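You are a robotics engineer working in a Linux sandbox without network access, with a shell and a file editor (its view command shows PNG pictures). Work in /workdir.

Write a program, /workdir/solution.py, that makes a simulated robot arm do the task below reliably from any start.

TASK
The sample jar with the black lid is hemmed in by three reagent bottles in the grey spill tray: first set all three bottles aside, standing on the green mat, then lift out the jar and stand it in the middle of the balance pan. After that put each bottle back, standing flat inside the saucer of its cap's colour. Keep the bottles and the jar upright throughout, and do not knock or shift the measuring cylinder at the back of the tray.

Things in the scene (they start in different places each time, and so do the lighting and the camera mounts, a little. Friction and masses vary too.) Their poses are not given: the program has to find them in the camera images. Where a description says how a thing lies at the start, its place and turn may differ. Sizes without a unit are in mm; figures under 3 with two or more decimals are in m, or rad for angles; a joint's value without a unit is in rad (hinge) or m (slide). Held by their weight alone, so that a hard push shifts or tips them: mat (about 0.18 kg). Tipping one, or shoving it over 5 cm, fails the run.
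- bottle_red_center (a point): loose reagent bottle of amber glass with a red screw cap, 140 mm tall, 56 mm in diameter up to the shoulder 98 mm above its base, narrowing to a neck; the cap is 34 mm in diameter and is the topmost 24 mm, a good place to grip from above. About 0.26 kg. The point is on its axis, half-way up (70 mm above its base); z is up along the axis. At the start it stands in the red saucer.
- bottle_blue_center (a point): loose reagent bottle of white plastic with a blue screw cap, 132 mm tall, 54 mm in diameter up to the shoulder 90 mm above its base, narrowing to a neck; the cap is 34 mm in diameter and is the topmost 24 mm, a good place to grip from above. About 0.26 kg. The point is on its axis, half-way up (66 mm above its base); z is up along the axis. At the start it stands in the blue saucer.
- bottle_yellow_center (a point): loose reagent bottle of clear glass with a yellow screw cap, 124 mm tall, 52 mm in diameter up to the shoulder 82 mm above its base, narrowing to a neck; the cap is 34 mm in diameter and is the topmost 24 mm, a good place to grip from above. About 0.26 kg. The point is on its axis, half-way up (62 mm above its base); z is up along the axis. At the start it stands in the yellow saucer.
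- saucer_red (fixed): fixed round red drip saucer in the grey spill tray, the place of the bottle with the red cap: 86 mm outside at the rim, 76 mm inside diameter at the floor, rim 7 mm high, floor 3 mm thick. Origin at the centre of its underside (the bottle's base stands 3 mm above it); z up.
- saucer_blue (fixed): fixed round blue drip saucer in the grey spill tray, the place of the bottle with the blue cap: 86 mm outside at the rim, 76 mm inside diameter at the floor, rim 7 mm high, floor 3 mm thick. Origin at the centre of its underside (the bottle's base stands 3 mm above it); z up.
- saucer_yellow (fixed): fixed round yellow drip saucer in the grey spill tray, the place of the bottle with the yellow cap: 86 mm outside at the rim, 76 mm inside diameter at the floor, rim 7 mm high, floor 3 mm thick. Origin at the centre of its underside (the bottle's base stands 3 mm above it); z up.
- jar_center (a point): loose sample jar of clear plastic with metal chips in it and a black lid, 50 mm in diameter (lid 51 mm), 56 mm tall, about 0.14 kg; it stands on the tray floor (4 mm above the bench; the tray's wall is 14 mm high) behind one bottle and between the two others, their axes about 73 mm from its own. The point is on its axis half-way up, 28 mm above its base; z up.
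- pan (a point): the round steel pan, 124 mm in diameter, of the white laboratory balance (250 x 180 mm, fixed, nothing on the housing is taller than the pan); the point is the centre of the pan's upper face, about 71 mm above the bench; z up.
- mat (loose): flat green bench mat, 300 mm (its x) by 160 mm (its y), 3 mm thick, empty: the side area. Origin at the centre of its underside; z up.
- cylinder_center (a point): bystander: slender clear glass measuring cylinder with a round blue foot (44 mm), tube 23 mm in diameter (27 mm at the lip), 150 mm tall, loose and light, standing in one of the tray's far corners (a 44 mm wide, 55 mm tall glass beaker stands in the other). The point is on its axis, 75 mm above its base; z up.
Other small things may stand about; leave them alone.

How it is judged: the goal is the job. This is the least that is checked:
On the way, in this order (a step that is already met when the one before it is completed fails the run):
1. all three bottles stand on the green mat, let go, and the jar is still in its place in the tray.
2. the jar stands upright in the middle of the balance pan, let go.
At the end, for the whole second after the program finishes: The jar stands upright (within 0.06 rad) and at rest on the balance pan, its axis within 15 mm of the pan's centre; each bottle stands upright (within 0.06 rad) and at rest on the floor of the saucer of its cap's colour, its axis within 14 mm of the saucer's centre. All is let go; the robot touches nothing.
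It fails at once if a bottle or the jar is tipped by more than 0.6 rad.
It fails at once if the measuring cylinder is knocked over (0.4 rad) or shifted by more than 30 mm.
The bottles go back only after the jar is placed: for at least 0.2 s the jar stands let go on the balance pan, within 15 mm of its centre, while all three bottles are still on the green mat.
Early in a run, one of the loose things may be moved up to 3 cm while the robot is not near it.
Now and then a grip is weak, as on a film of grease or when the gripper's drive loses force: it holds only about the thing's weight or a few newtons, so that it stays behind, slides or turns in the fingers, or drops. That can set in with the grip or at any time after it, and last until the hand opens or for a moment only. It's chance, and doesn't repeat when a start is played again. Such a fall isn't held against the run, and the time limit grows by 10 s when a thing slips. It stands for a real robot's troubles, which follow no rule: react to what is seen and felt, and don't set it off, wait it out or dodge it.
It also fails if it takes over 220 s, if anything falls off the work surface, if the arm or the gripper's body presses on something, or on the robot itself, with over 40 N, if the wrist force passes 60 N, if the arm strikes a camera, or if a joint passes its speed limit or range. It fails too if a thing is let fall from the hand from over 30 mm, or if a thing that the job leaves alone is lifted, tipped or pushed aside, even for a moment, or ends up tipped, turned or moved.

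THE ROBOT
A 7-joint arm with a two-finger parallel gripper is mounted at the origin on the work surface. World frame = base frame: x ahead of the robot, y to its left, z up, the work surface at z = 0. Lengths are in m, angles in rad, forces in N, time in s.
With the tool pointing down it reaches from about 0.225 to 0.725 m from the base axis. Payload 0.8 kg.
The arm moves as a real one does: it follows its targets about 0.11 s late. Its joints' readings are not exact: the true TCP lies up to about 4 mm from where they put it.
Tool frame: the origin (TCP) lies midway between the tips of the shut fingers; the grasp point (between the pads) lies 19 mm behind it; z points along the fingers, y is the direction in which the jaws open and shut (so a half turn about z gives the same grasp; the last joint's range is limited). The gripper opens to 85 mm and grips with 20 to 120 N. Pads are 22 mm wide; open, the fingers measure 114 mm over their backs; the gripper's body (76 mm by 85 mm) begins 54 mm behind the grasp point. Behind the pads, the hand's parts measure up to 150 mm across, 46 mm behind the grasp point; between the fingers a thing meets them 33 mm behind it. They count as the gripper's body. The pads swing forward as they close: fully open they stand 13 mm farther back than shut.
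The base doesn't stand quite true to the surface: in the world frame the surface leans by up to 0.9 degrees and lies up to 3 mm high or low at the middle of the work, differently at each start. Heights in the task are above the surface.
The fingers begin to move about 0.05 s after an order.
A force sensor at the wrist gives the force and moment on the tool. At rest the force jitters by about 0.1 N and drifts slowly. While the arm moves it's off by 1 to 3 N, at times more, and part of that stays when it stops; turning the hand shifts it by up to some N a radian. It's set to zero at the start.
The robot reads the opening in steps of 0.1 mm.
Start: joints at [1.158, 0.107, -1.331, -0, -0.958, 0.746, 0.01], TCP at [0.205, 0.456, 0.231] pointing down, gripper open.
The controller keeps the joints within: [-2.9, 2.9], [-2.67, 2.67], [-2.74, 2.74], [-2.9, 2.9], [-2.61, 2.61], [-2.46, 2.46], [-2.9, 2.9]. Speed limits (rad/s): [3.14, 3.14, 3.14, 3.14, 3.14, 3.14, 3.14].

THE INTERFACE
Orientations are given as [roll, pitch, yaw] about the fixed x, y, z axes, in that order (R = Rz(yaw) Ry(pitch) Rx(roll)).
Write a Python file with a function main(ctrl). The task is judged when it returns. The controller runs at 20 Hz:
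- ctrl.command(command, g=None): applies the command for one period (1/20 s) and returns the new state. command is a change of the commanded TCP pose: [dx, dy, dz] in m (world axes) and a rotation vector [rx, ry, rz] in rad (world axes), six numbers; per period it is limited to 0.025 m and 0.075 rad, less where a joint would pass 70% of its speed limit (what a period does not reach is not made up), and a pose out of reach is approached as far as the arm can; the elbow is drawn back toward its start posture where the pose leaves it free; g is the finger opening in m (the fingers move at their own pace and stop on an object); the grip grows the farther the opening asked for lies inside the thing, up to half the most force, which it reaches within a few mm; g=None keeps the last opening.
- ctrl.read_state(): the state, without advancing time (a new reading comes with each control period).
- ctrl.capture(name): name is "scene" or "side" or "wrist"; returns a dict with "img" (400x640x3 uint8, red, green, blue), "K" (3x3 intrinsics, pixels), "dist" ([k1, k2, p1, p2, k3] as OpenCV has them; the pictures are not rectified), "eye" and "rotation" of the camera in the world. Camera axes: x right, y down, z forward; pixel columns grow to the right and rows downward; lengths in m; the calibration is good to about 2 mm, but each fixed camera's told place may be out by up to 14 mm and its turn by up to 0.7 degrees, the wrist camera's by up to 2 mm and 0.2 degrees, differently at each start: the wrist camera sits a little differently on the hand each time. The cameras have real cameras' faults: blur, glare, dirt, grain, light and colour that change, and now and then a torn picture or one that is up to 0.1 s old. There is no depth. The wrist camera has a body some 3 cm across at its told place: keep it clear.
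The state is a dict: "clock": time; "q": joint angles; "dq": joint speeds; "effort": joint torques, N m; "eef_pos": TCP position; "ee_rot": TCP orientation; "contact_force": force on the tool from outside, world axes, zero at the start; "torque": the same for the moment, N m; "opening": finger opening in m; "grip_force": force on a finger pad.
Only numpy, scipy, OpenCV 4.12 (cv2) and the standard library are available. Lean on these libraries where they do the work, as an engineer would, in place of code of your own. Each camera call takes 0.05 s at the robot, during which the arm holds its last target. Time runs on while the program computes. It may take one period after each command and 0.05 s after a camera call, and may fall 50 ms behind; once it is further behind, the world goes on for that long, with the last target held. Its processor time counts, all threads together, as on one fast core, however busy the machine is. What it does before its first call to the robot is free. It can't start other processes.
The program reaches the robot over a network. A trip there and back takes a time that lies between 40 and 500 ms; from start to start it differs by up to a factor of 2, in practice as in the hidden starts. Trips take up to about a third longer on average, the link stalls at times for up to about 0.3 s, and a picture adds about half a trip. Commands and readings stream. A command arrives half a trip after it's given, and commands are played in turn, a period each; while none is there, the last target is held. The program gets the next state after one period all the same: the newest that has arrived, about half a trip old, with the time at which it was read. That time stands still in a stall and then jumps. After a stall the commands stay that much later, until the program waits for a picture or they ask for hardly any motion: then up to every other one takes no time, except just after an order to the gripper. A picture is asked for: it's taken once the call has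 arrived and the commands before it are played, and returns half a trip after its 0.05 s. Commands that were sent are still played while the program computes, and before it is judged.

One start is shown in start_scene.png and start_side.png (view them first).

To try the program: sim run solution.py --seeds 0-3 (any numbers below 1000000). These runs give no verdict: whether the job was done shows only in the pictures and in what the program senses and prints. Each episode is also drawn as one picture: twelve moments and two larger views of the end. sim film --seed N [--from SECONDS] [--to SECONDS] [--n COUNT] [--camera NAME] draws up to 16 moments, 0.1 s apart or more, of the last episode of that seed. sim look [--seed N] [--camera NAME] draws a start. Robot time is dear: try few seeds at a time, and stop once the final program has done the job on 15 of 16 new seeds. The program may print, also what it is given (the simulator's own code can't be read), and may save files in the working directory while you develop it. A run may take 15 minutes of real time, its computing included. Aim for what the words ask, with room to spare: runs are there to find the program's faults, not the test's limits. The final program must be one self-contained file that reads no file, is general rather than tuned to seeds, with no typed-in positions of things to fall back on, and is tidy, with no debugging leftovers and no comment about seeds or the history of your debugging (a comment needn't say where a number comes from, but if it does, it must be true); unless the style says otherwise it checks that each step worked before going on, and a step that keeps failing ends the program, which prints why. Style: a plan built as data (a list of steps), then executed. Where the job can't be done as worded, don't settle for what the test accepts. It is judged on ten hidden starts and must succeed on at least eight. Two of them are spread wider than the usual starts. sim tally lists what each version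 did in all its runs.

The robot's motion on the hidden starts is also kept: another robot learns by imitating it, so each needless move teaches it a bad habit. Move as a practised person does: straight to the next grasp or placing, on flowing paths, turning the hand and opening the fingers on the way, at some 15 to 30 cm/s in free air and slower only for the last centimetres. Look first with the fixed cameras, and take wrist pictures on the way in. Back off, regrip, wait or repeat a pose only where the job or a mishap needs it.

View /workdir/start_scene.png

View /workdir/start_side.png

```bash
cd /workdir; ls -la; sim --help; nproc; python3 -V; python3 -c "import matplotlib; print(matplotlib.__version__)"
```

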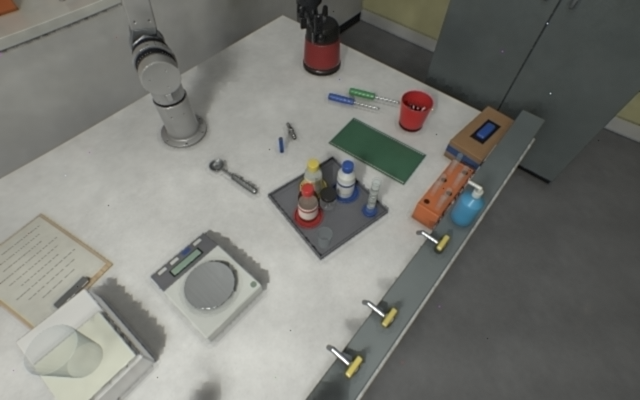

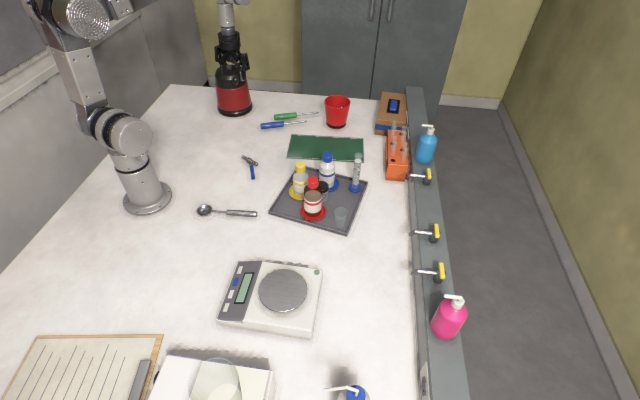

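```text
total 568
drwxr-xr-x  3 agent agent   4096 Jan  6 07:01 .
drwxr-xr-x 23 root  root    4096 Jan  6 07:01 ..
drwxr-xr-x  2 agent agent   4096 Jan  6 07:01 pics
-rw-r--r--  1 agent agent 276477 Jan  1  1970 start_scene.png
-rw-r--r--  1 agent agent 290810 Jan  1  1970 start_side.png
usage: sim [-h] {run,look,film,tally} ...

positional arguments:
  {run,look,film,tally}

options:
  -h, --help            show this help message and exit
4
Python 3.13.15
Traceback (most recent call last):
  File "<string>", line 1, in <module>
    import matplotlib; print(matplotlib.__version__)
    ^^^^^^^^^^^^^^^^^
ModuleNotFoundError: No module named 'matplotlib'
```

```bash
cd /workdir; sim run --help; sim look --help; sim film --help; sim tally; ls pics; pip list 2>/dev/null; time sim look --seed 1; ls pics
```

```text
usage: sim run [-h] [--seeds SEEDS] [--film] program

positional arguments:
  program

options:
  -h, --help     show this help message and exit
  --seeds SEEDS
  --film
usage: sim look [-h] [--seed SEED] [--camera CAMERA]

options:
  -h, --help       show this help message and exit
  --seed SEED
  --camera CAMERA
usage: sim film [-h] [--seed SEED] [--from START] [--to STOP] [--n N]
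                [--camera CAMERA]

options:
  -h, --help       show this help message and exit
  --seed SEED
  --from START
  --to STOP
  --n N
  --camera CAMERA
no runs yet
picture: /workdir/pics/look_1.png
look_1.png

real	0m2.587s
user	0m0.019s
sys	0m0.008s
```

View /workdir/pics/look_1.png

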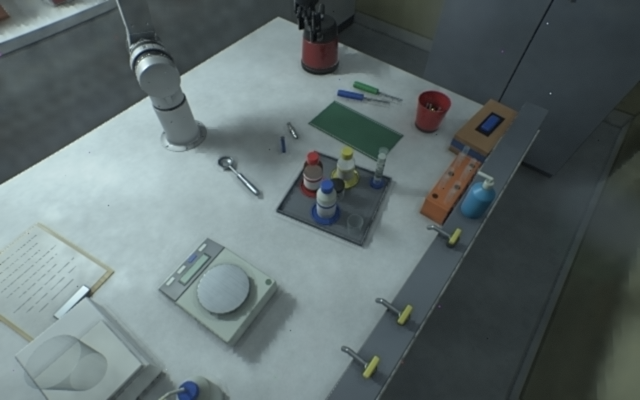

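```bash
cd /workdir; mkdir -p dev data; for s in $(seq 2 13); do sim look --seed $s --camera scene; done; ls pics; sim look --seed 2 --camera wrist;sim look --seed 2 --camera side; ls pics
cat > dev/probe.py <<'E'
import pickle, time, numpy as np
def main(ctrl):
    s=ctrl.read_state(); print(s)
    out={}
    for n in ("scene","side","wrist"):
        c=ctrl.capture(n); out[n]=c
        print(n,{k:(np.round(v,4).tolist() if k!='img' else 0) for k,v in c.items()}, ctrl.read_state()['clock'])
    out['s']=s
    pickle.dump(out,open('/workdir/data/probe_%d.pkl'%(time.time()*1000),'wb'))
E
time sim run dev/probe.py --seeds 0; ls data
```

```text
picture: /workdir/pics/look_2.png
picture: /workdir/pics/look_3.png
picture: /workdir/pics/look_4.png
picture: /workdir/pics/look_5.png
picture: /workdir/pics/look_6.png
picture: /workdir/pics/look_7.png
picture: /workdir/pics/look_8.png
picture: /workdir/pics/look_9.png
picture: /workdir/pics/look_10.png
picture: /workdir/pics/look_11.png
picture: /workdir/pics/look_12.png
picture: /workdir/pics/look_13.png
look_1.png
look_10.png
look_11.png
look_12.png
look_13.png
look_2.png
look_3.png
look_4.png
look_5.png
look_6.png
look_7.png
look_8.png
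look_9.png
picture: /workdir/pics/look_14.png
picture: /workdir/pics/look_15.png
look_1.png
look_10.png
look_11.png
look_12.png
look_13.png
look_14.png
look_15.png
look_2.png
look_3.png
look_4.png
look_5.png
look_6.png
look_7.png
look_8.png
look_9.png
seed 0: ran (2.17 s)
  peaks (forces smoothed over 0.04 s; joint_speed as a share of its limit): {'wrist_N': 0.14, 'joint_speed': 0.0}
  printed:
    {'clock': 0.0, 'q': array([ 1.15803942e+00,  1.06695967e-01, -1.33067316e+00,  1.30517733e-03,
           -9.61245919e-01,  7.46077929e-01,  1.01350528e-02]), 'dq': array([-0.00076363, -0.00143882, -0.00246115,  0.00228153,  0.00073437,
            0.00411723,  0.0002346 ]), 'effort': array([ -0.13163077, -28.36547106,  24.47163425,  -0.79585525,
             1.88021856,   0.10591359,   0.0637757 ]), 'eef_pos': array([0.20418964, 0.45501177, 0.23098097]), 'ee_rot': array([-3.14033056e+00,  3.11315765e-03,  1.14808197e+00]), 'contact_force': array([0., 0., 0.]), 'torque': array([-0.00273663, -0.00177016, -0.00411633]), 'grip_force': 0.0, 'opening': 0.0854}
    scene {'img': 0, 'K': [[356.4222, 0.0, 319.5], [0.0, 356.4222, 199.5], [0.0, 0.0, 1.0]], 'dist': [-0.05, 0.06, 0.0, 0.0, 0.0], 'eye': [0.9198, -0.4074, 0.9219], 'rotation': [-2.5565, -0.0061, 0.6844]} 0.1917
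    side {'img': 0, 'K': [[361.8417, 0.0, 319.4333], [0.0, 361.3667, 198.2333], [0.0, 0.0, 1.0]], 'dist': [-0.0513, 0.063, -0.0003, 0.0013, -0.0217], 'eye': [0.6698, -0.7958, 0.8655], 'rotation': [-2.3391, -0.0014, 0.1072]} 0.5083
    wrist {'img': 0, 'K': [[486.76, 0.0, 316.42], [0.0, 486.76, 177.2], [0.0, 0.0, 1.0]], 'dist': [0.0, 0.0, 0.0, 0.0, 0.0], 'eye': [0.2295, 0.5275, 0.3727], 'rotation': [2.8385, 0.001, -0.4227]} 0.7833
1 run
probe_1799218924648.pkl

real	0m3.637s
user	0m0.020s
sys	0m0.004s
```

```bash
cd /workdir; python3 -c "
import cv2,numpy as np
ims=[cv2.imread(f'pics/look_{i}.png') for i in range(2,14)]
cv2.imwrite('m.png',np.vstack([np.hstack(ims[i:i+3]) for i in range(0,12,3)]))
"; ls pics
```

View /workdir/m.png

View /workdir/pics/look_14.png

```text
look_1.png
look_10.png
look_11.png
look_12.png
look_13.png
look_14.png
look_15.png
look_2.png
look_3.png
look_4.png
look_5.png
look_6.png
look_7.png
look_8.png
look_9.png
```

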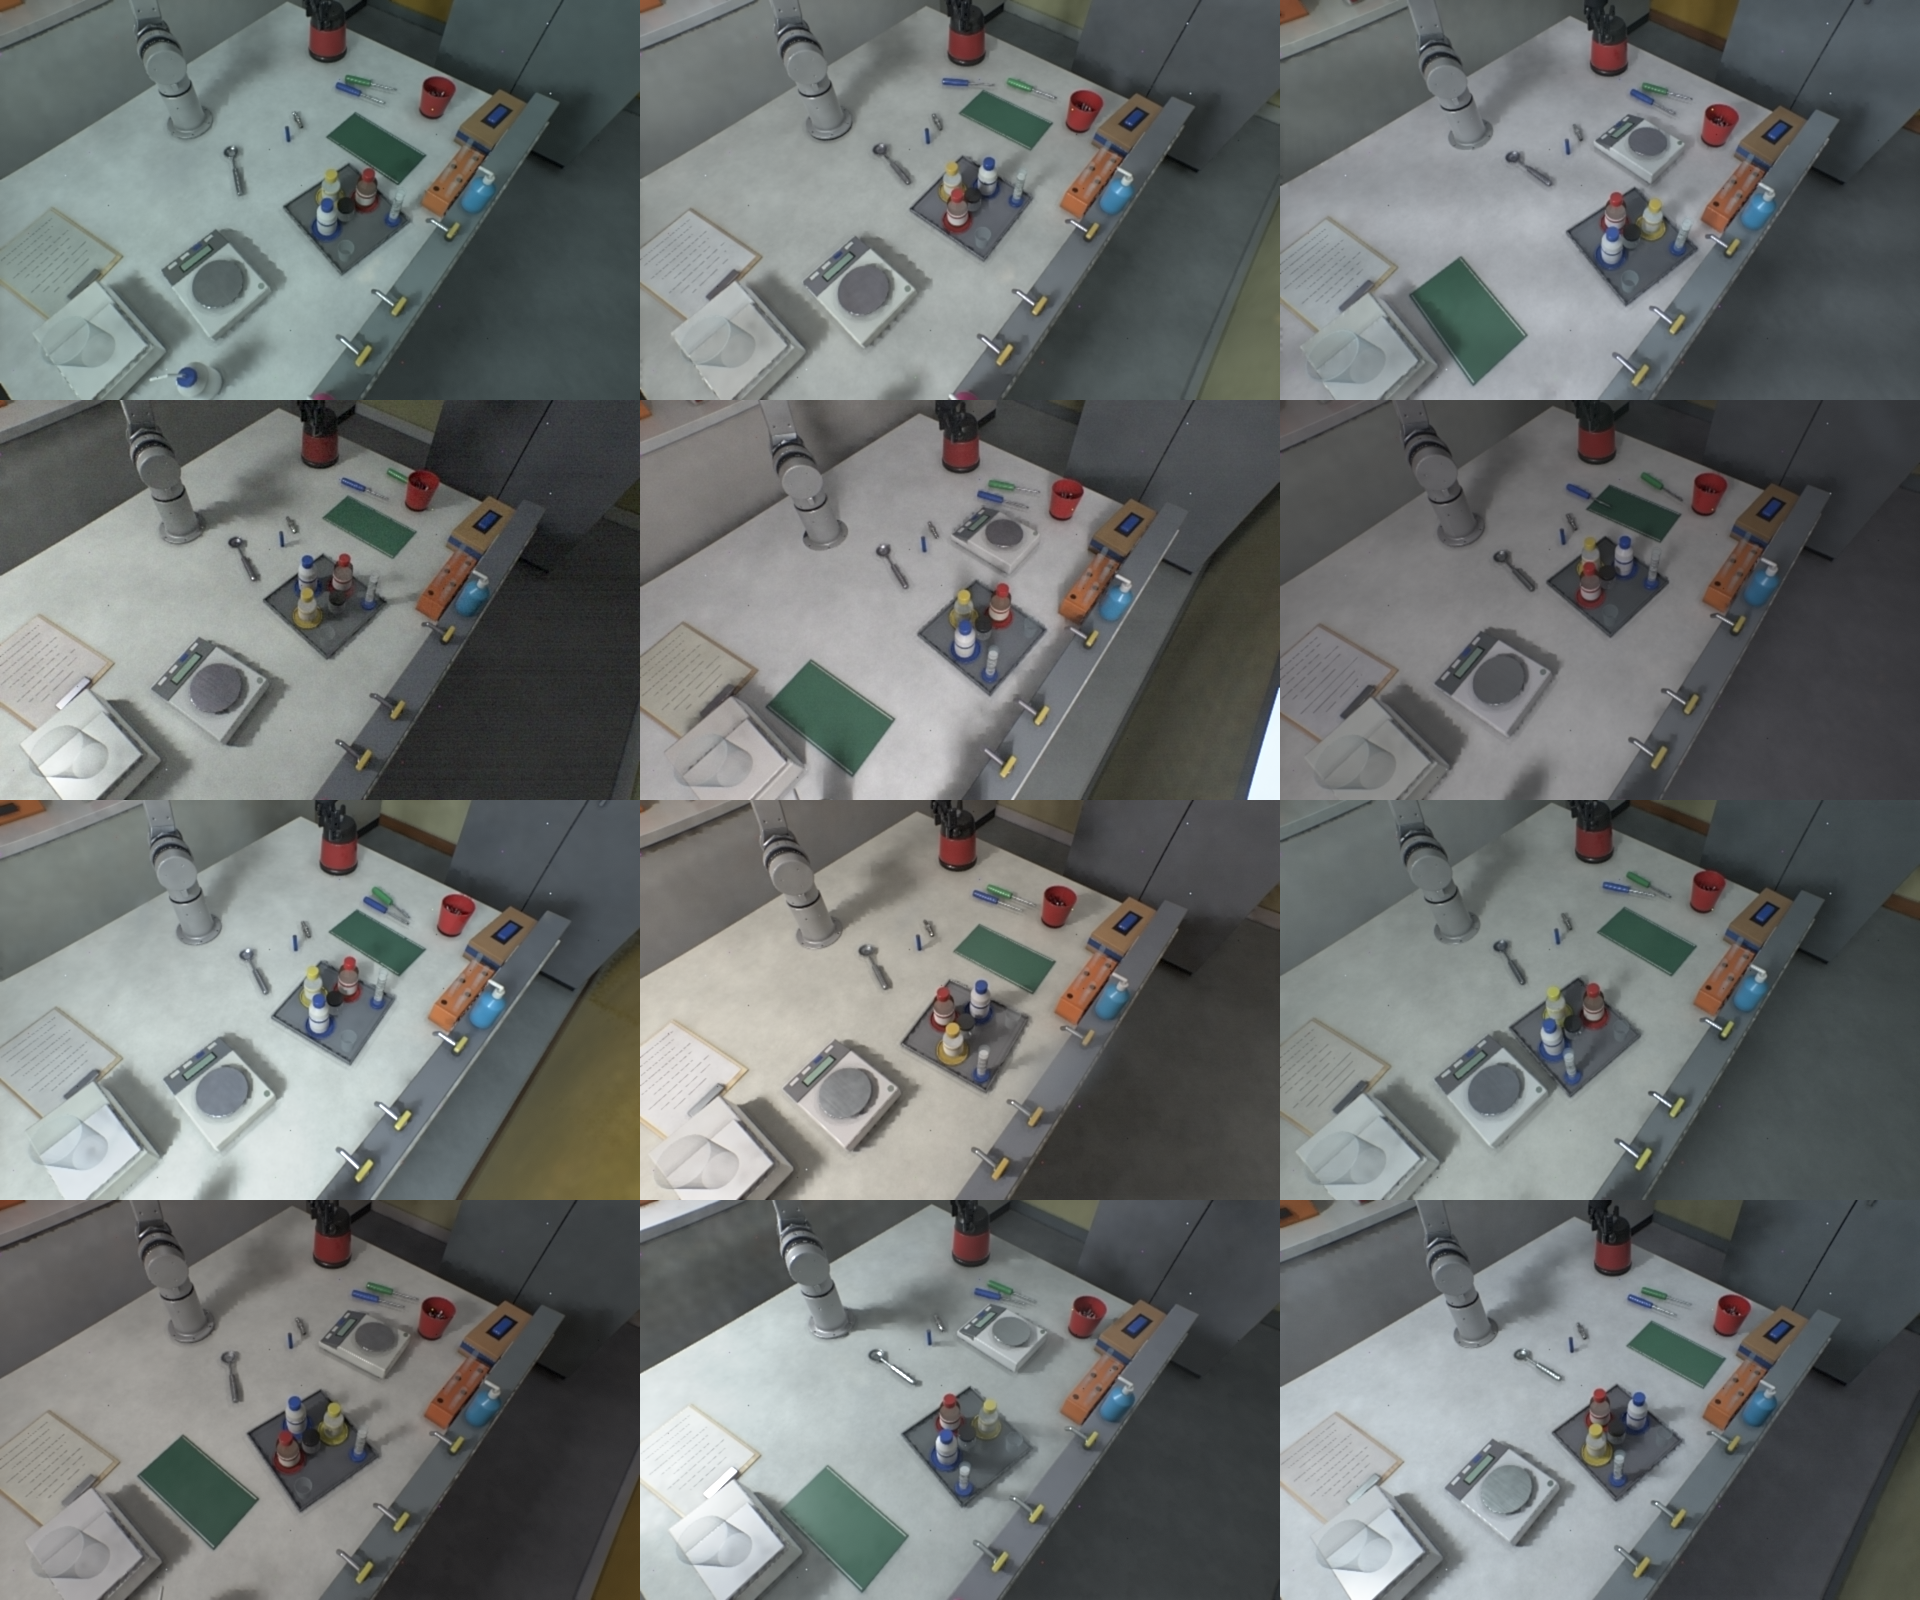

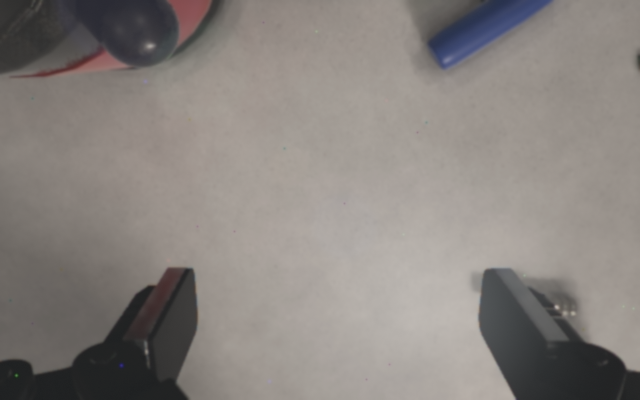

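```bash
cd /workdir; sim run dev/probe.py --seeds 4-12 | grep -E "^seed|wrist \{" | cut -c1-250; cat > dev/ortho.py <<'E'
import pickle,glob,cv2,numpy as np
from scipy.spatial.transform import Rotation as Ro
def ortho(c,z,x0=0.15,x1=0.9,y0=-0.6,y1=0.6,res=0.002):
    X,Y=np.meshgrid(np.arange(x0,x1,res),np.arange(y0,y1,res),indexing='ij')
    P=np.stack([X,Y,np.full_like(X,z)],-1).reshape(-1,3)
    R=Ro.from_euler('xyz',c['rotation']).as_matrix()
    pc=(P-c['eye'])@R
    uv=cv2.projectPoints(pc,np.zeros(3),np.zeros(3),np.array(c['K']),np.array(c['dist']))[0].reshape(*X.shape,2).astype(np.float32)
    return cv2.remap(c['img'],uv[...,0],uv[...,1],cv2.INTER_CUBIC)
if __name__=='__main__':
    rows=[]
    for f in sorted(glob.glob('data/probe_*'))[:5]:
        d=pickle.load(open(f,'rb'))
        rows.append(np.hstack([ortho(d['scene'],0.0),ortho(d['side'],0.0),ortho(d['side'],0.071)]))
    cv2.imwrite('m.png',np.vstack(rows)[...,::-1])
E
python3 dev/ortho.py
```

View /workdir/m.png

```text
seed 4: ran (1.97 s)
    wrist {'img': 0, 'K': [[486.76, 0.0, 316.42], [0.0, 486.76, 177.2], [0.0, 0.0, 1.0]], 'dist': [0.0, 0.0, 0.0, 0.0, 0.0], 'eye': [0.2298, 0.5282, 0.3674], 'rotation': [2.8292, 0.0008, -0.4227]} 0.6083
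seed 5: ran (2.38 s)
    wrist {'img': 0, 'K': [[486.76, 0.0, 316.42], [0.0, 486.76, 177.2], [0.0, 0.0, 1.0]], 'dist': [0.0, 0.0, 0.0, 0.0, 0.0], 'eye': [0.2298, 0.5282, 0.3673], 'rotation': [2.8293, 0.0009, -0.4227]} 1.0
seed 6: ran (2.22 s)
    wrist {'img': 0, 'K': [[486.76, 0.0, 316.42], [0.0, 486.76, 177.2], [0.0, 0.0, 1.0]], 'dist': [0.0, 0.0, 0.0, 0.0, 0.0], 'eye': [0.2288, 0.526, 0.3611], 'rotation': [2.8179, 0.0007, -0.4226]} 0.825
seed 7: ran (1.9 s)
    wrist {'img': 0, 'K': [[486.76, 0.0, 316.42], [0.0, 486.76, 177.2], [0.0, 0.0, 1.0]], 'dist': [0.0, 0.0, 0.0, 0.0, 0.0], 'eye': [0.229, 0.5261, 0.3614], 'rotation': [2.8189, 0.0007, -0.4228]} 0.55
seed 8: ran (2.21 s)
    wrist {'img': 0, 'K': [[486.76, 0.0, 316.42], [0.0, 486.76, 177.2], [0.0, 0.0, 1.0]], 'dist': [0.0, 0.0, 0.0, 0.0, 0.0], 'eye': [0.2298, 0.5282, 0.3674], 'rotation': [2.8293, 0.0008, -0.4227]} 0.8333
seed 9: ran (2.12 s)
    wrist {'img': 0, 'K': [[486.76, 0.0, 316.42], [0.0, 486.76, 177.2], [0.0, 0.0, 1.0]], 'dist': [0.0, 0.0, 0.0, 0.0, 0.0], 'eye': [0.2288, 0.526, 0.361], 'rotation': [2.8177, 0.0007, -0.4226]} 0.725
seed 10: ran (1.92 s)
    wrist {'img': 0, 'K': [[486.76, 0.0, 316.42], [0.0, 486.76, 177.2], [0.0, 0.0, 1.0]], 'dist': [0.0, 0.0, 0.0, 0.0, 0.0], 'eye': [0.2284, 0.5253, 0.3663], 'rotation': [2.8269, 0.0008, -0.4226]} 0.5667
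seed 11: ran (2.09 s)
    wrist {'img': 0, 'K': [[486.76, 0.0, 316.42], [0.0, 486.76, 177.2], [0.0, 0.0, 1.0]], 'dist': [0.0, 0.0, 0.0, 0.0, 0.0], 'eye': [0.2286, 0.5252, 0.3663], 'rotation': [2.8269, 0.0008, -0.4229]} 0.7
seed 12: ran (2.07 s)
    wrist {'img': 0, 'K': [[486.76, 0.0, 316.42], [0.0, 486.76, 177.2], [0.0, 0.0, 1.0]], 'dist': [0.0, 0.0, 0.0, 0.0, 0.0], 'eye': [0.2296, 0.5274, 0.3727], 'rotation': [2.8383, 0.0009, -0.4229]} 0.6917
```

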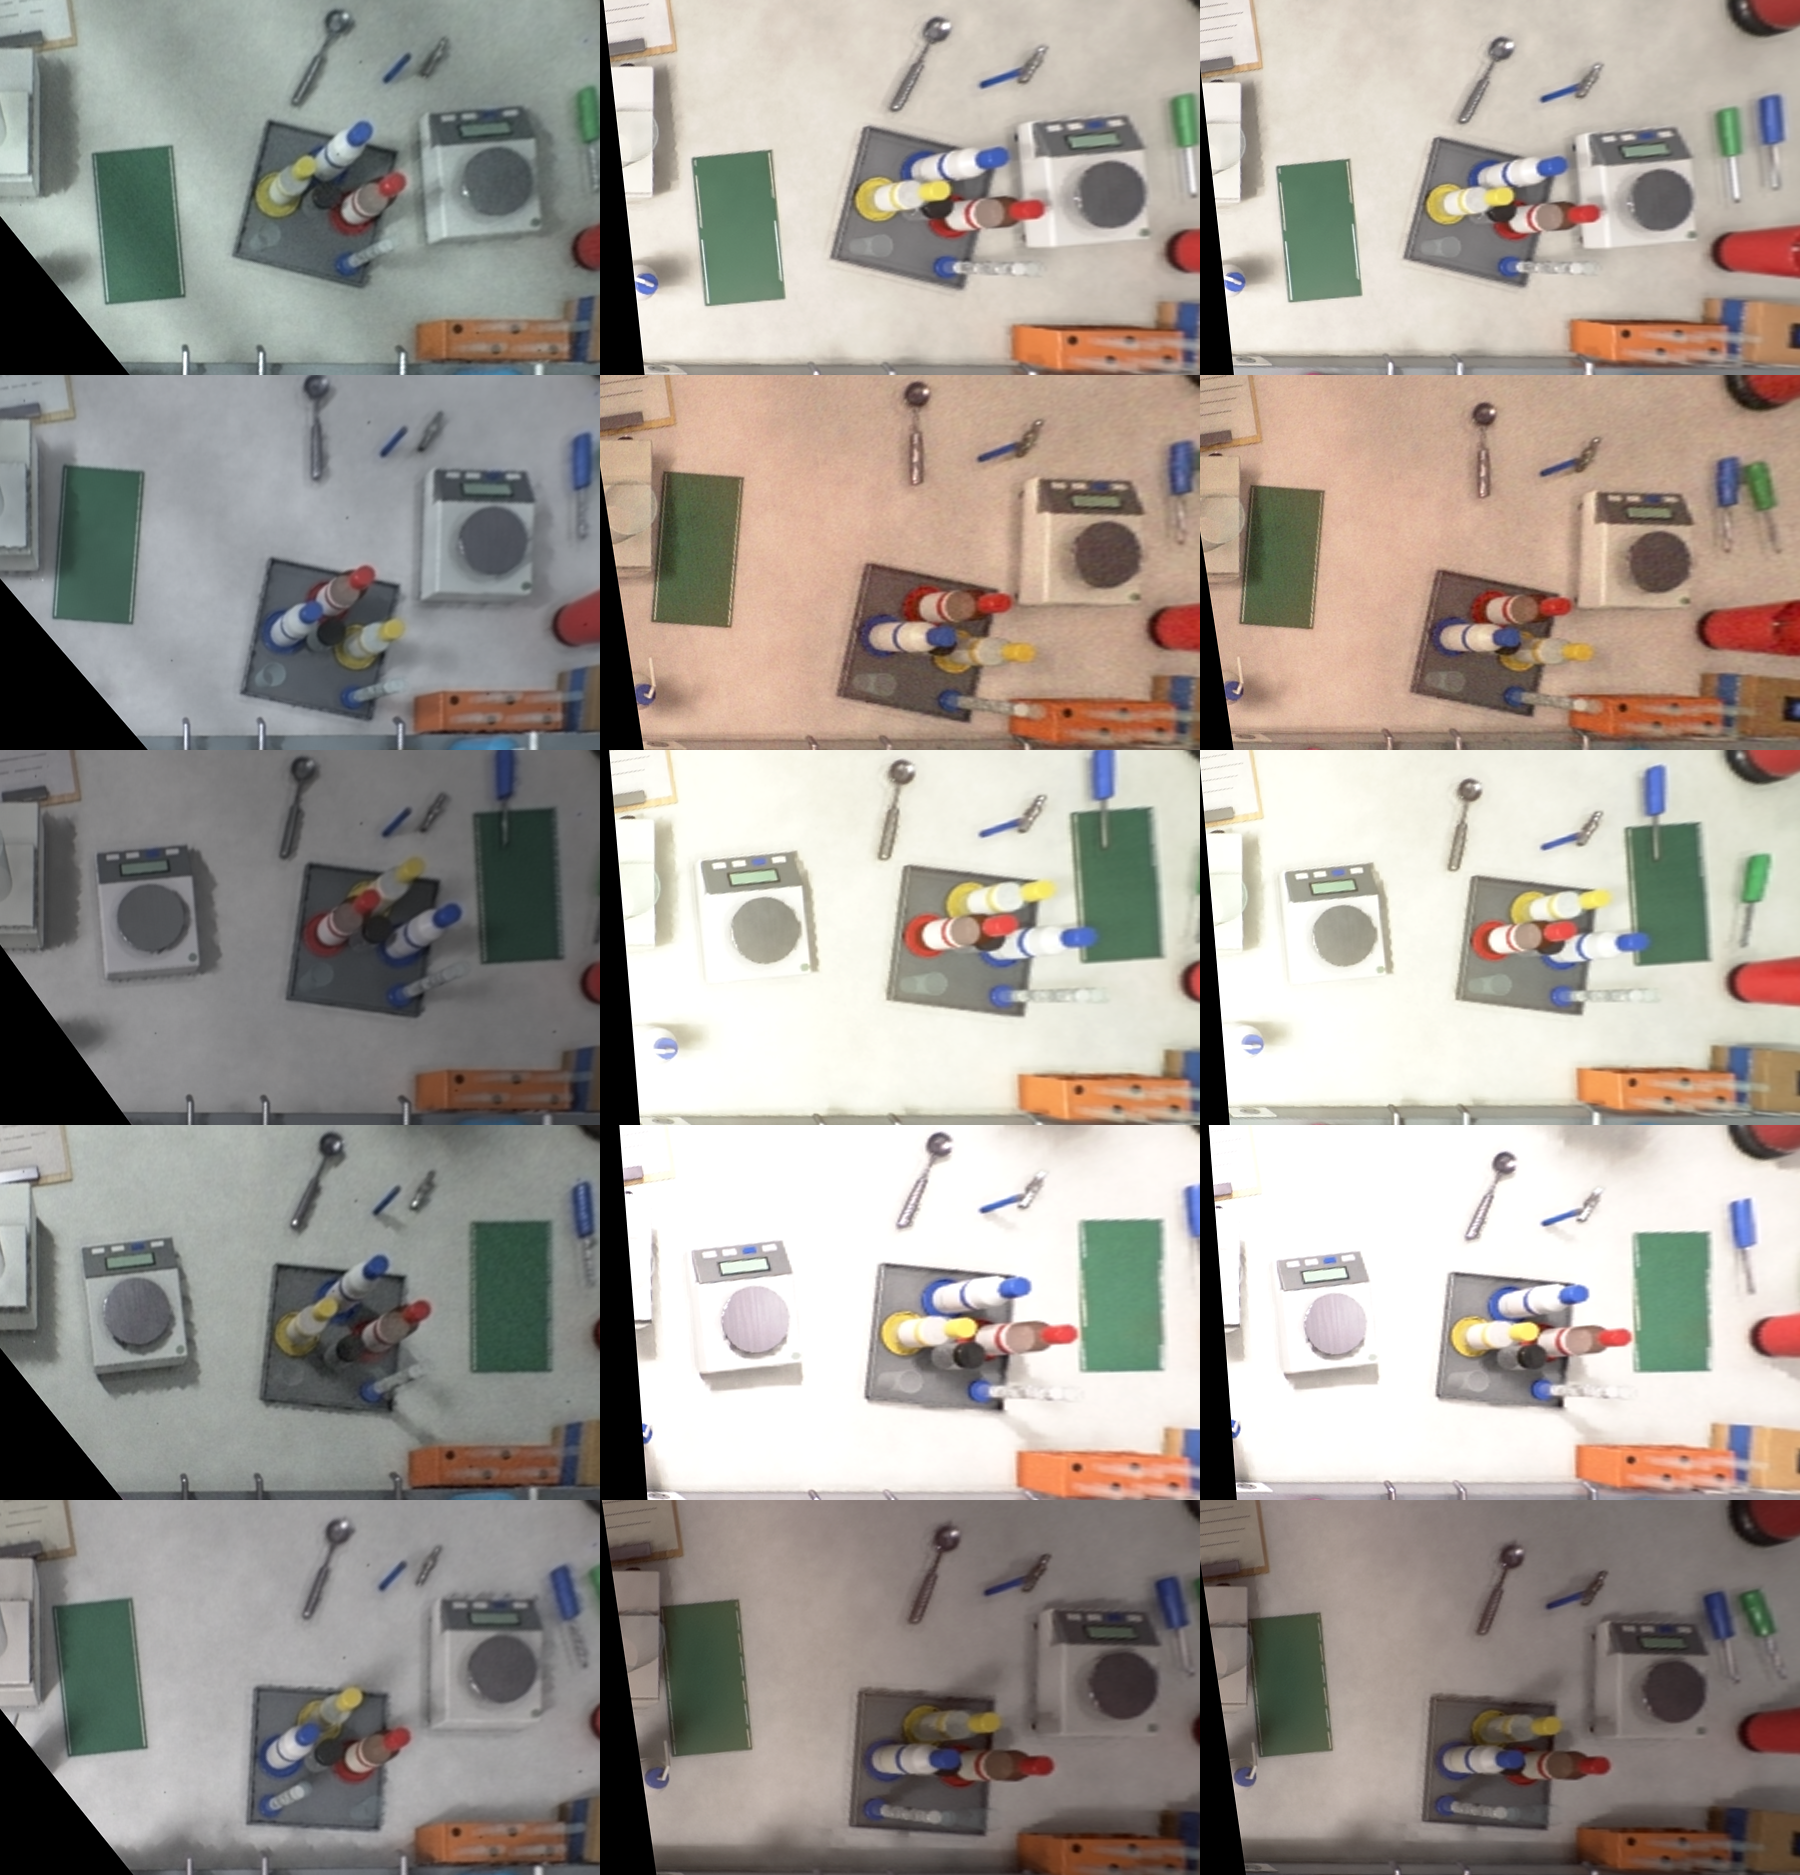

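```bash
cd /workdir; cat > dev/coarse.py <<'E'
import itertools
import cv2, numpy as np
from scipy import ndimage
from scipy.spatial.transform import Rotation
cv2.setNumThreads(1)
HEIGHT={"red":.140,"blue":.132,"yellow":.124}
class Picture:
    def __init__(self, shot):
        self.K=np.array(shot["K"],float); self.dist=np.array(shot["dist"],float)
        self.eye=np.array(shot["eye"],float)
        self.R=Rotation.from_euler("xyz",shot["rotation"]).as_matrix()
        img=cv2.GaussianBlur(shot["img"].astype(np.float32),(0,0),0.7)
        px=img[::6,::6].reshape(-1,3)
        top=px.max(1)
        grey=px[(top>np.median(top))&(px.min(1)>0.6*top)]
        white=np.median(grey,axis=0) if len(grey)>50 else np.full(3,top.mean())
        self.img=img/white.astype(np.float32)
    def project(self,P):
        P=np.asarray(P,float)
        pc=(P-self.eye)@self.R
        x,y=pc[...,0]/pc[...,2],pc[...,1]/pc[...,2]
        k1,k2,p1,p2,k3=self.dist
        r2=x*x+y*y; f=1+r2*(k1+r2*(k2+r2*k3))
        u=x*f+2*p1*x*y+p2*(r2+2*x*x); v=y*f+p1*(r2+2*y*y)+2*p2*x*y
        return np.stack([self.K[0,0]*u+self.K[0,2],self.K[1,1]*v+self.K[1,2]],-1)
    def top_view(self,grid,z):
        uv=self.project(grid.points(z)).astype(np.float32)
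        return cv2.remap(self.img,uv,None,cv2.INTER_LINEAR,borderMode=cv2.BORDER_REPLICATE)
class Grid:
    def __init__(s,lo,hi,res):
        s.lo=np.array(lo); s.res=res
        s.xy=np.stack(np.meshgrid(np.arange(lo[0],hi[0],res),np.arange(lo[1],hi[1],res),indexing="ij"),-1)
    def points(s,z): return np.dstack([s.xy,np.full(s.xy.shape[:2],z)])
    def ring(s,layer,r0,r1):
        n=int(r1/s.res)+1
        d=np.hypot(*np.mgrid[-n:n+1,-n:n+1])*s.res
        k=((d>=r0)&(d<=r1)).astype(np.float32)
        return cv2.filter2D(layer,-1,k/k.sum())
    def peaks(s,score,n,apart=0.03):
        top=cv2.dilate(score,np.ones((2*int(apart/s.res)+1,)*2,np.uint8))
        idx=np.argwhere((score==top)&(score>0)); idx=idx[np.argsort(-score[tuple(idx.T)])[:n]]
        return [(float(score[i,j]),s.xy[i,j]) for i,j in idx]
def tint(img,c):
    r,g,b=img[...,0],img[...,1],img[...,2]
    lead={"red":lambda:r-np.maximum(g,b)-np.abs(g-b),"blue":lambda:b-np.maximum(r,g),"yellow":lambda:np.minimum(r,g)-b-np.abs(r-g),"green":lambda:g-np.maximum(r,b)}[c]()
    return lead/(np.maximum(np.maximum(r,g),b)+0.05)
def paint(img,c): 
    return np.clip((tint(img,c)-0.08)/0.22,0,1)
G=Grid((0.2,-0.62),(0.86,0.62),0.003)
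def bottles(p):
    floor=p.top_view(G,0.009); c={}
    for k,h in HEIGHT.items():
        cap=paint(p.top_view(G,h-0.005),k)
        s=(G.ring(cap,0,0.015)-G.ring(cap,0.024,0.036))+0.7*G.ring(paint(floor,k),0.03,0.043)*G.ring(cap,0,0.015)
        c[k]=G.peaks(s,5,0.02)
    best=None
    for t in itertools.product(*c.values()):
        d=np.sort([np.linalg.norm(a[1]-b[1]) for a,b in itertools.combinations(t,2)])
        s=sum(a[0] for a in t)-np.maximum(np.abs(d-[.103,.103,.146])-0.015,0).sum()/0.04
        if best is None or s>best[0]: best=(s,t)
    return best
def mat(p):
    m=(tint(p.top_view(G,0.003),"green")>0.08).astype(np.uint8)
    m=cv2.morphologyEx(cv2.morphologyEx(m,cv2.MORPH_OPEN,np.ones((3,3))),cv2.MORPH_CLOSE,np.ones((5,5)))
    c=max(cv2.findContours(m,cv2.RETR_EXTERNAL,cv2.CHAIN_APPROX_SIMPLE)[0],key=cv2.contourArea)
    (j,i),(w,h),a=cv2.minAreaRect(c)
    return G.lo+np.array([i,j])*G.res,np.array([w,h])*G.res,a
def pan(p):
    g=np.log(p.top_view(G,0.071).mean(2)+0.05)
    gx,gy=cv2.Sobel(g,-1,0,1)/8,cv2.Sobel(g,-1,1,0)/8
    m=np.hypot(gx,gy)+0.02
    n=24; X,Y=np.mgrid[-n:n+1,-n:n+1]*G.res; d=np.hypot(X,Y)+1e-9
    w=np.exp(-.5*((d-.062)/.002)**2); w/=w.sum()
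    s=cv2.filter2D((gx*gx-gy*gy)/m**2,-1,w*(X*X-Y*Y)/d**2)+cv2.filter2D(2*gx*gy/m**2,-1,w*2*X*Y/d**2)
    return G.peaks(s,3)
if __name__=="__main__":
    import glob,pickle,time
    np.set_printoptions(precision=3,suppress=True)
    for f in sorted(glob.glob('data/probe_*')):
        d=pickle.load(open(f,'rb'))
        for n in ("scene","side"):
            t=time.time();p=Picture(d[n]); b=bottles(p); m=mat(p); q=pan(p)
            print(n[:3],'%.2f'%b[0],*[(round(a[0],2),a[1]) for a in b[1]],'|',m[0],m[1],round(m[2]),'|',q[0][1],[round(a[0],2) for a in q],round(time.time()-t,2))
        print()
E
python3 dev/coarse.py | sed 's/array//g'
```

```text
sce 3.59 (1.19, ([0.578, 0.097])) (1.08, ([0.488, 0.046])) (1.31, ([ 0.542, -0.047])) | [ 0.6   -0.322] [0.296 0.141] 85 | [0.542 0.334] [0.57, 0.26, 0.26] 0.09
sid 3.64 (1.14, ([0.584, 0.097])) (1.12, ([0.497, 0.037])) (1.37, ([ 0.551, -0.053])) | [ 0.605 -0.323] [0.292 0.154] 85 | [0.548 0.322] [0.69, 0.28, 0.26] 0.08

sce 3.53 (1.02, ([0.614, 0.046])) (1.38, ([ 0.668, -0.035])) (1.12, ([0.695, 0.109])) | [ 0.49  -0.402] [0.147 0.297] 4 | [0.518 0.325] [0.61, 0.41, 0.28] 0.08
sid 3.55 (1.1, ([0.617, 0.052])) (1.37, ([ 0.674, -0.041])) (1.08, ([0.701, 0.1  ])) | [ 0.499 -0.41 ] [0.15  0.294] 4 | [0.524 0.319] [0.7, 0.3, 0.3] 0.09

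sce 3.47 (1.3, ([0.524, 0.046])) (1.26, ([0.542, 0.19 ])) (0.91, ([0.461, 0.133])) | [0.424 0.43 ] [0.286 0.133] 87 | [ 0.521 -0.302] [0.57, 0.28, 0.27] 0.08
sid 3.35 (1.18, ([0.521, 0.058])) (1.05, ([0.542, 0.196])) (1.12, ([0.458, 0.13 ])) | [0.421 0.429] [0.295 0.153] 85 | [ 0.521 -0.311] [0.67, 0.24, 0.24] 0.08

sce 3.13 (1.06, ([0.584, 0.133])) (1.25, ([0.506, 0.07 ])) (0.82, ([ 0.572, -0.011])) | [0.494 0.416] [0.294 0.145] 89 | [ 0.554 -0.332] [0.53, 0.36, 0.32] 0.08
sid 3.62 (1.07, ([0.581, 0.157])) (1.29, ([0.5  , 0.082])) (1.26, ([0.566, 0.001])) | [0.491 0.437] [0.296 0.157] 89 | [ 0.545 -0.332] [0.4, 0.26, 0.25] 0.08

sce 3.66 (1.2, ([0.674, 0.103])) (1.43, ([ 0.662, -0.044])) (1.03, ([0.599, 0.034])) | [ 0.506 -0.4  ] [0.293 0.144] 84 | [0.521 0.343] [0.63, 0.26, 0.26] 0.08
sid 3.59 (1.12, ([0.68 , 0.121])) (1.26, ([ 0.671, -0.035])) (1.21, ([0.605, 0.043])) | [ 0.506 -0.391] [0.298 0.156] 85 | [0.533 0.349] [0.68, 0.3, 0.28] 0.08

sce 2.97 (1.12, ([0.566, 0.004])) (1.29, ([0.623, 0.091])) (0.57, ([ 0.644, -0.053])) | [0.561 0.316] [0.282 0.128] 87 | [ 0.533 -0.326] [0.54, 0.29, 0.28] 0.08
sid 3.29 (1.22, ([0.563, 0.007])) (1.13, ([0.623, 0.085])) (0.95, ([ 0.644, -0.056])) | [0.556 0.307] [0.287 0.139] 87 | [ 0.539 -0.323] [0.55, 0.37, 0.25] 0.08

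sce 3.80 (1.27, ([0.602, 0.019])) (1.41, ([ 0.575, -0.125])) (1.12, ([ 0.515, -0.041])) | [0.557 0.367] [0.136 0.291] 1 | [ 0.56 -0.32] [0.58, 0.28, 0.26] 0.08
sid 3.45 (1.02, ([0.59, 0.04])) (1.3, ([ 0.569, -0.116])) (1.13, ([ 0.509, -0.032])) | [0.546 0.383] [0.147 0.297] 2 | [ 0.551 -0.308] [0.57, 0.24, 0.23] 0.08

sce 3.65 (1.15, ([0.587, 0.124])) (1.42, ([ 0.608, -0.02 ])) (1.08, ([0.527, 0.043])) | [0.527 0.352] [0.276 0.126] 90 | [ 0.584 -0.338] [0.53, 0.36, 0.29] 0.08
sid 3.81 (1.09, ([0.569, 0.127])) (1.38, ([ 0.587, -0.026])) (1.34, ([0.509, 0.037])) | [0.504 0.348] [0.14  0.286] 1 | [ 0.56  -0.338] [0.51, 0.29, 0.25] 0.08

sce 4.14 (1.43, ([ 0.593, -0.149])) (1.27, ([ 0.539, -0.059])) (1.44, ([ 0.623, -0.002])) | [ 0.466 -0.363] [0.284 0.138] 87 | [0.536 0.304] [0.54, 0.42, 0.3] 0.08
sid 3.63 (1.24, ([ 0.605, -0.134])) (1.18, ([ 0.551, -0.047])) (1.22, ([0.638, 0.01 ])) | [ 0.477 -0.353] [0.293 0.144] 86 | [0.539 0.328] [0.6, 0.27, 0.25] 0.08

sce 3.33 (1.11, ([ 0.596, -0.035])) (1.42, ([ 0.653, -0.11 ])) (0.8, ([0.677, 0.028])) | [ 0.582 -0.415] [0.28  0.136] 87 | [0.548 0.313] [0.45, 0.35, 0.29] 0.08
sid 3.77 (1.18, ([ 0.575, -0.02 ])) (1.38, ([ 0.635, -0.098])) (1.21, ([0.659, 0.043])) | [ 0.565 -0.406] [0.296 0.143] 86 | [0.518 0.328] [0.41, 0.3, 0.29] 0.08
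```

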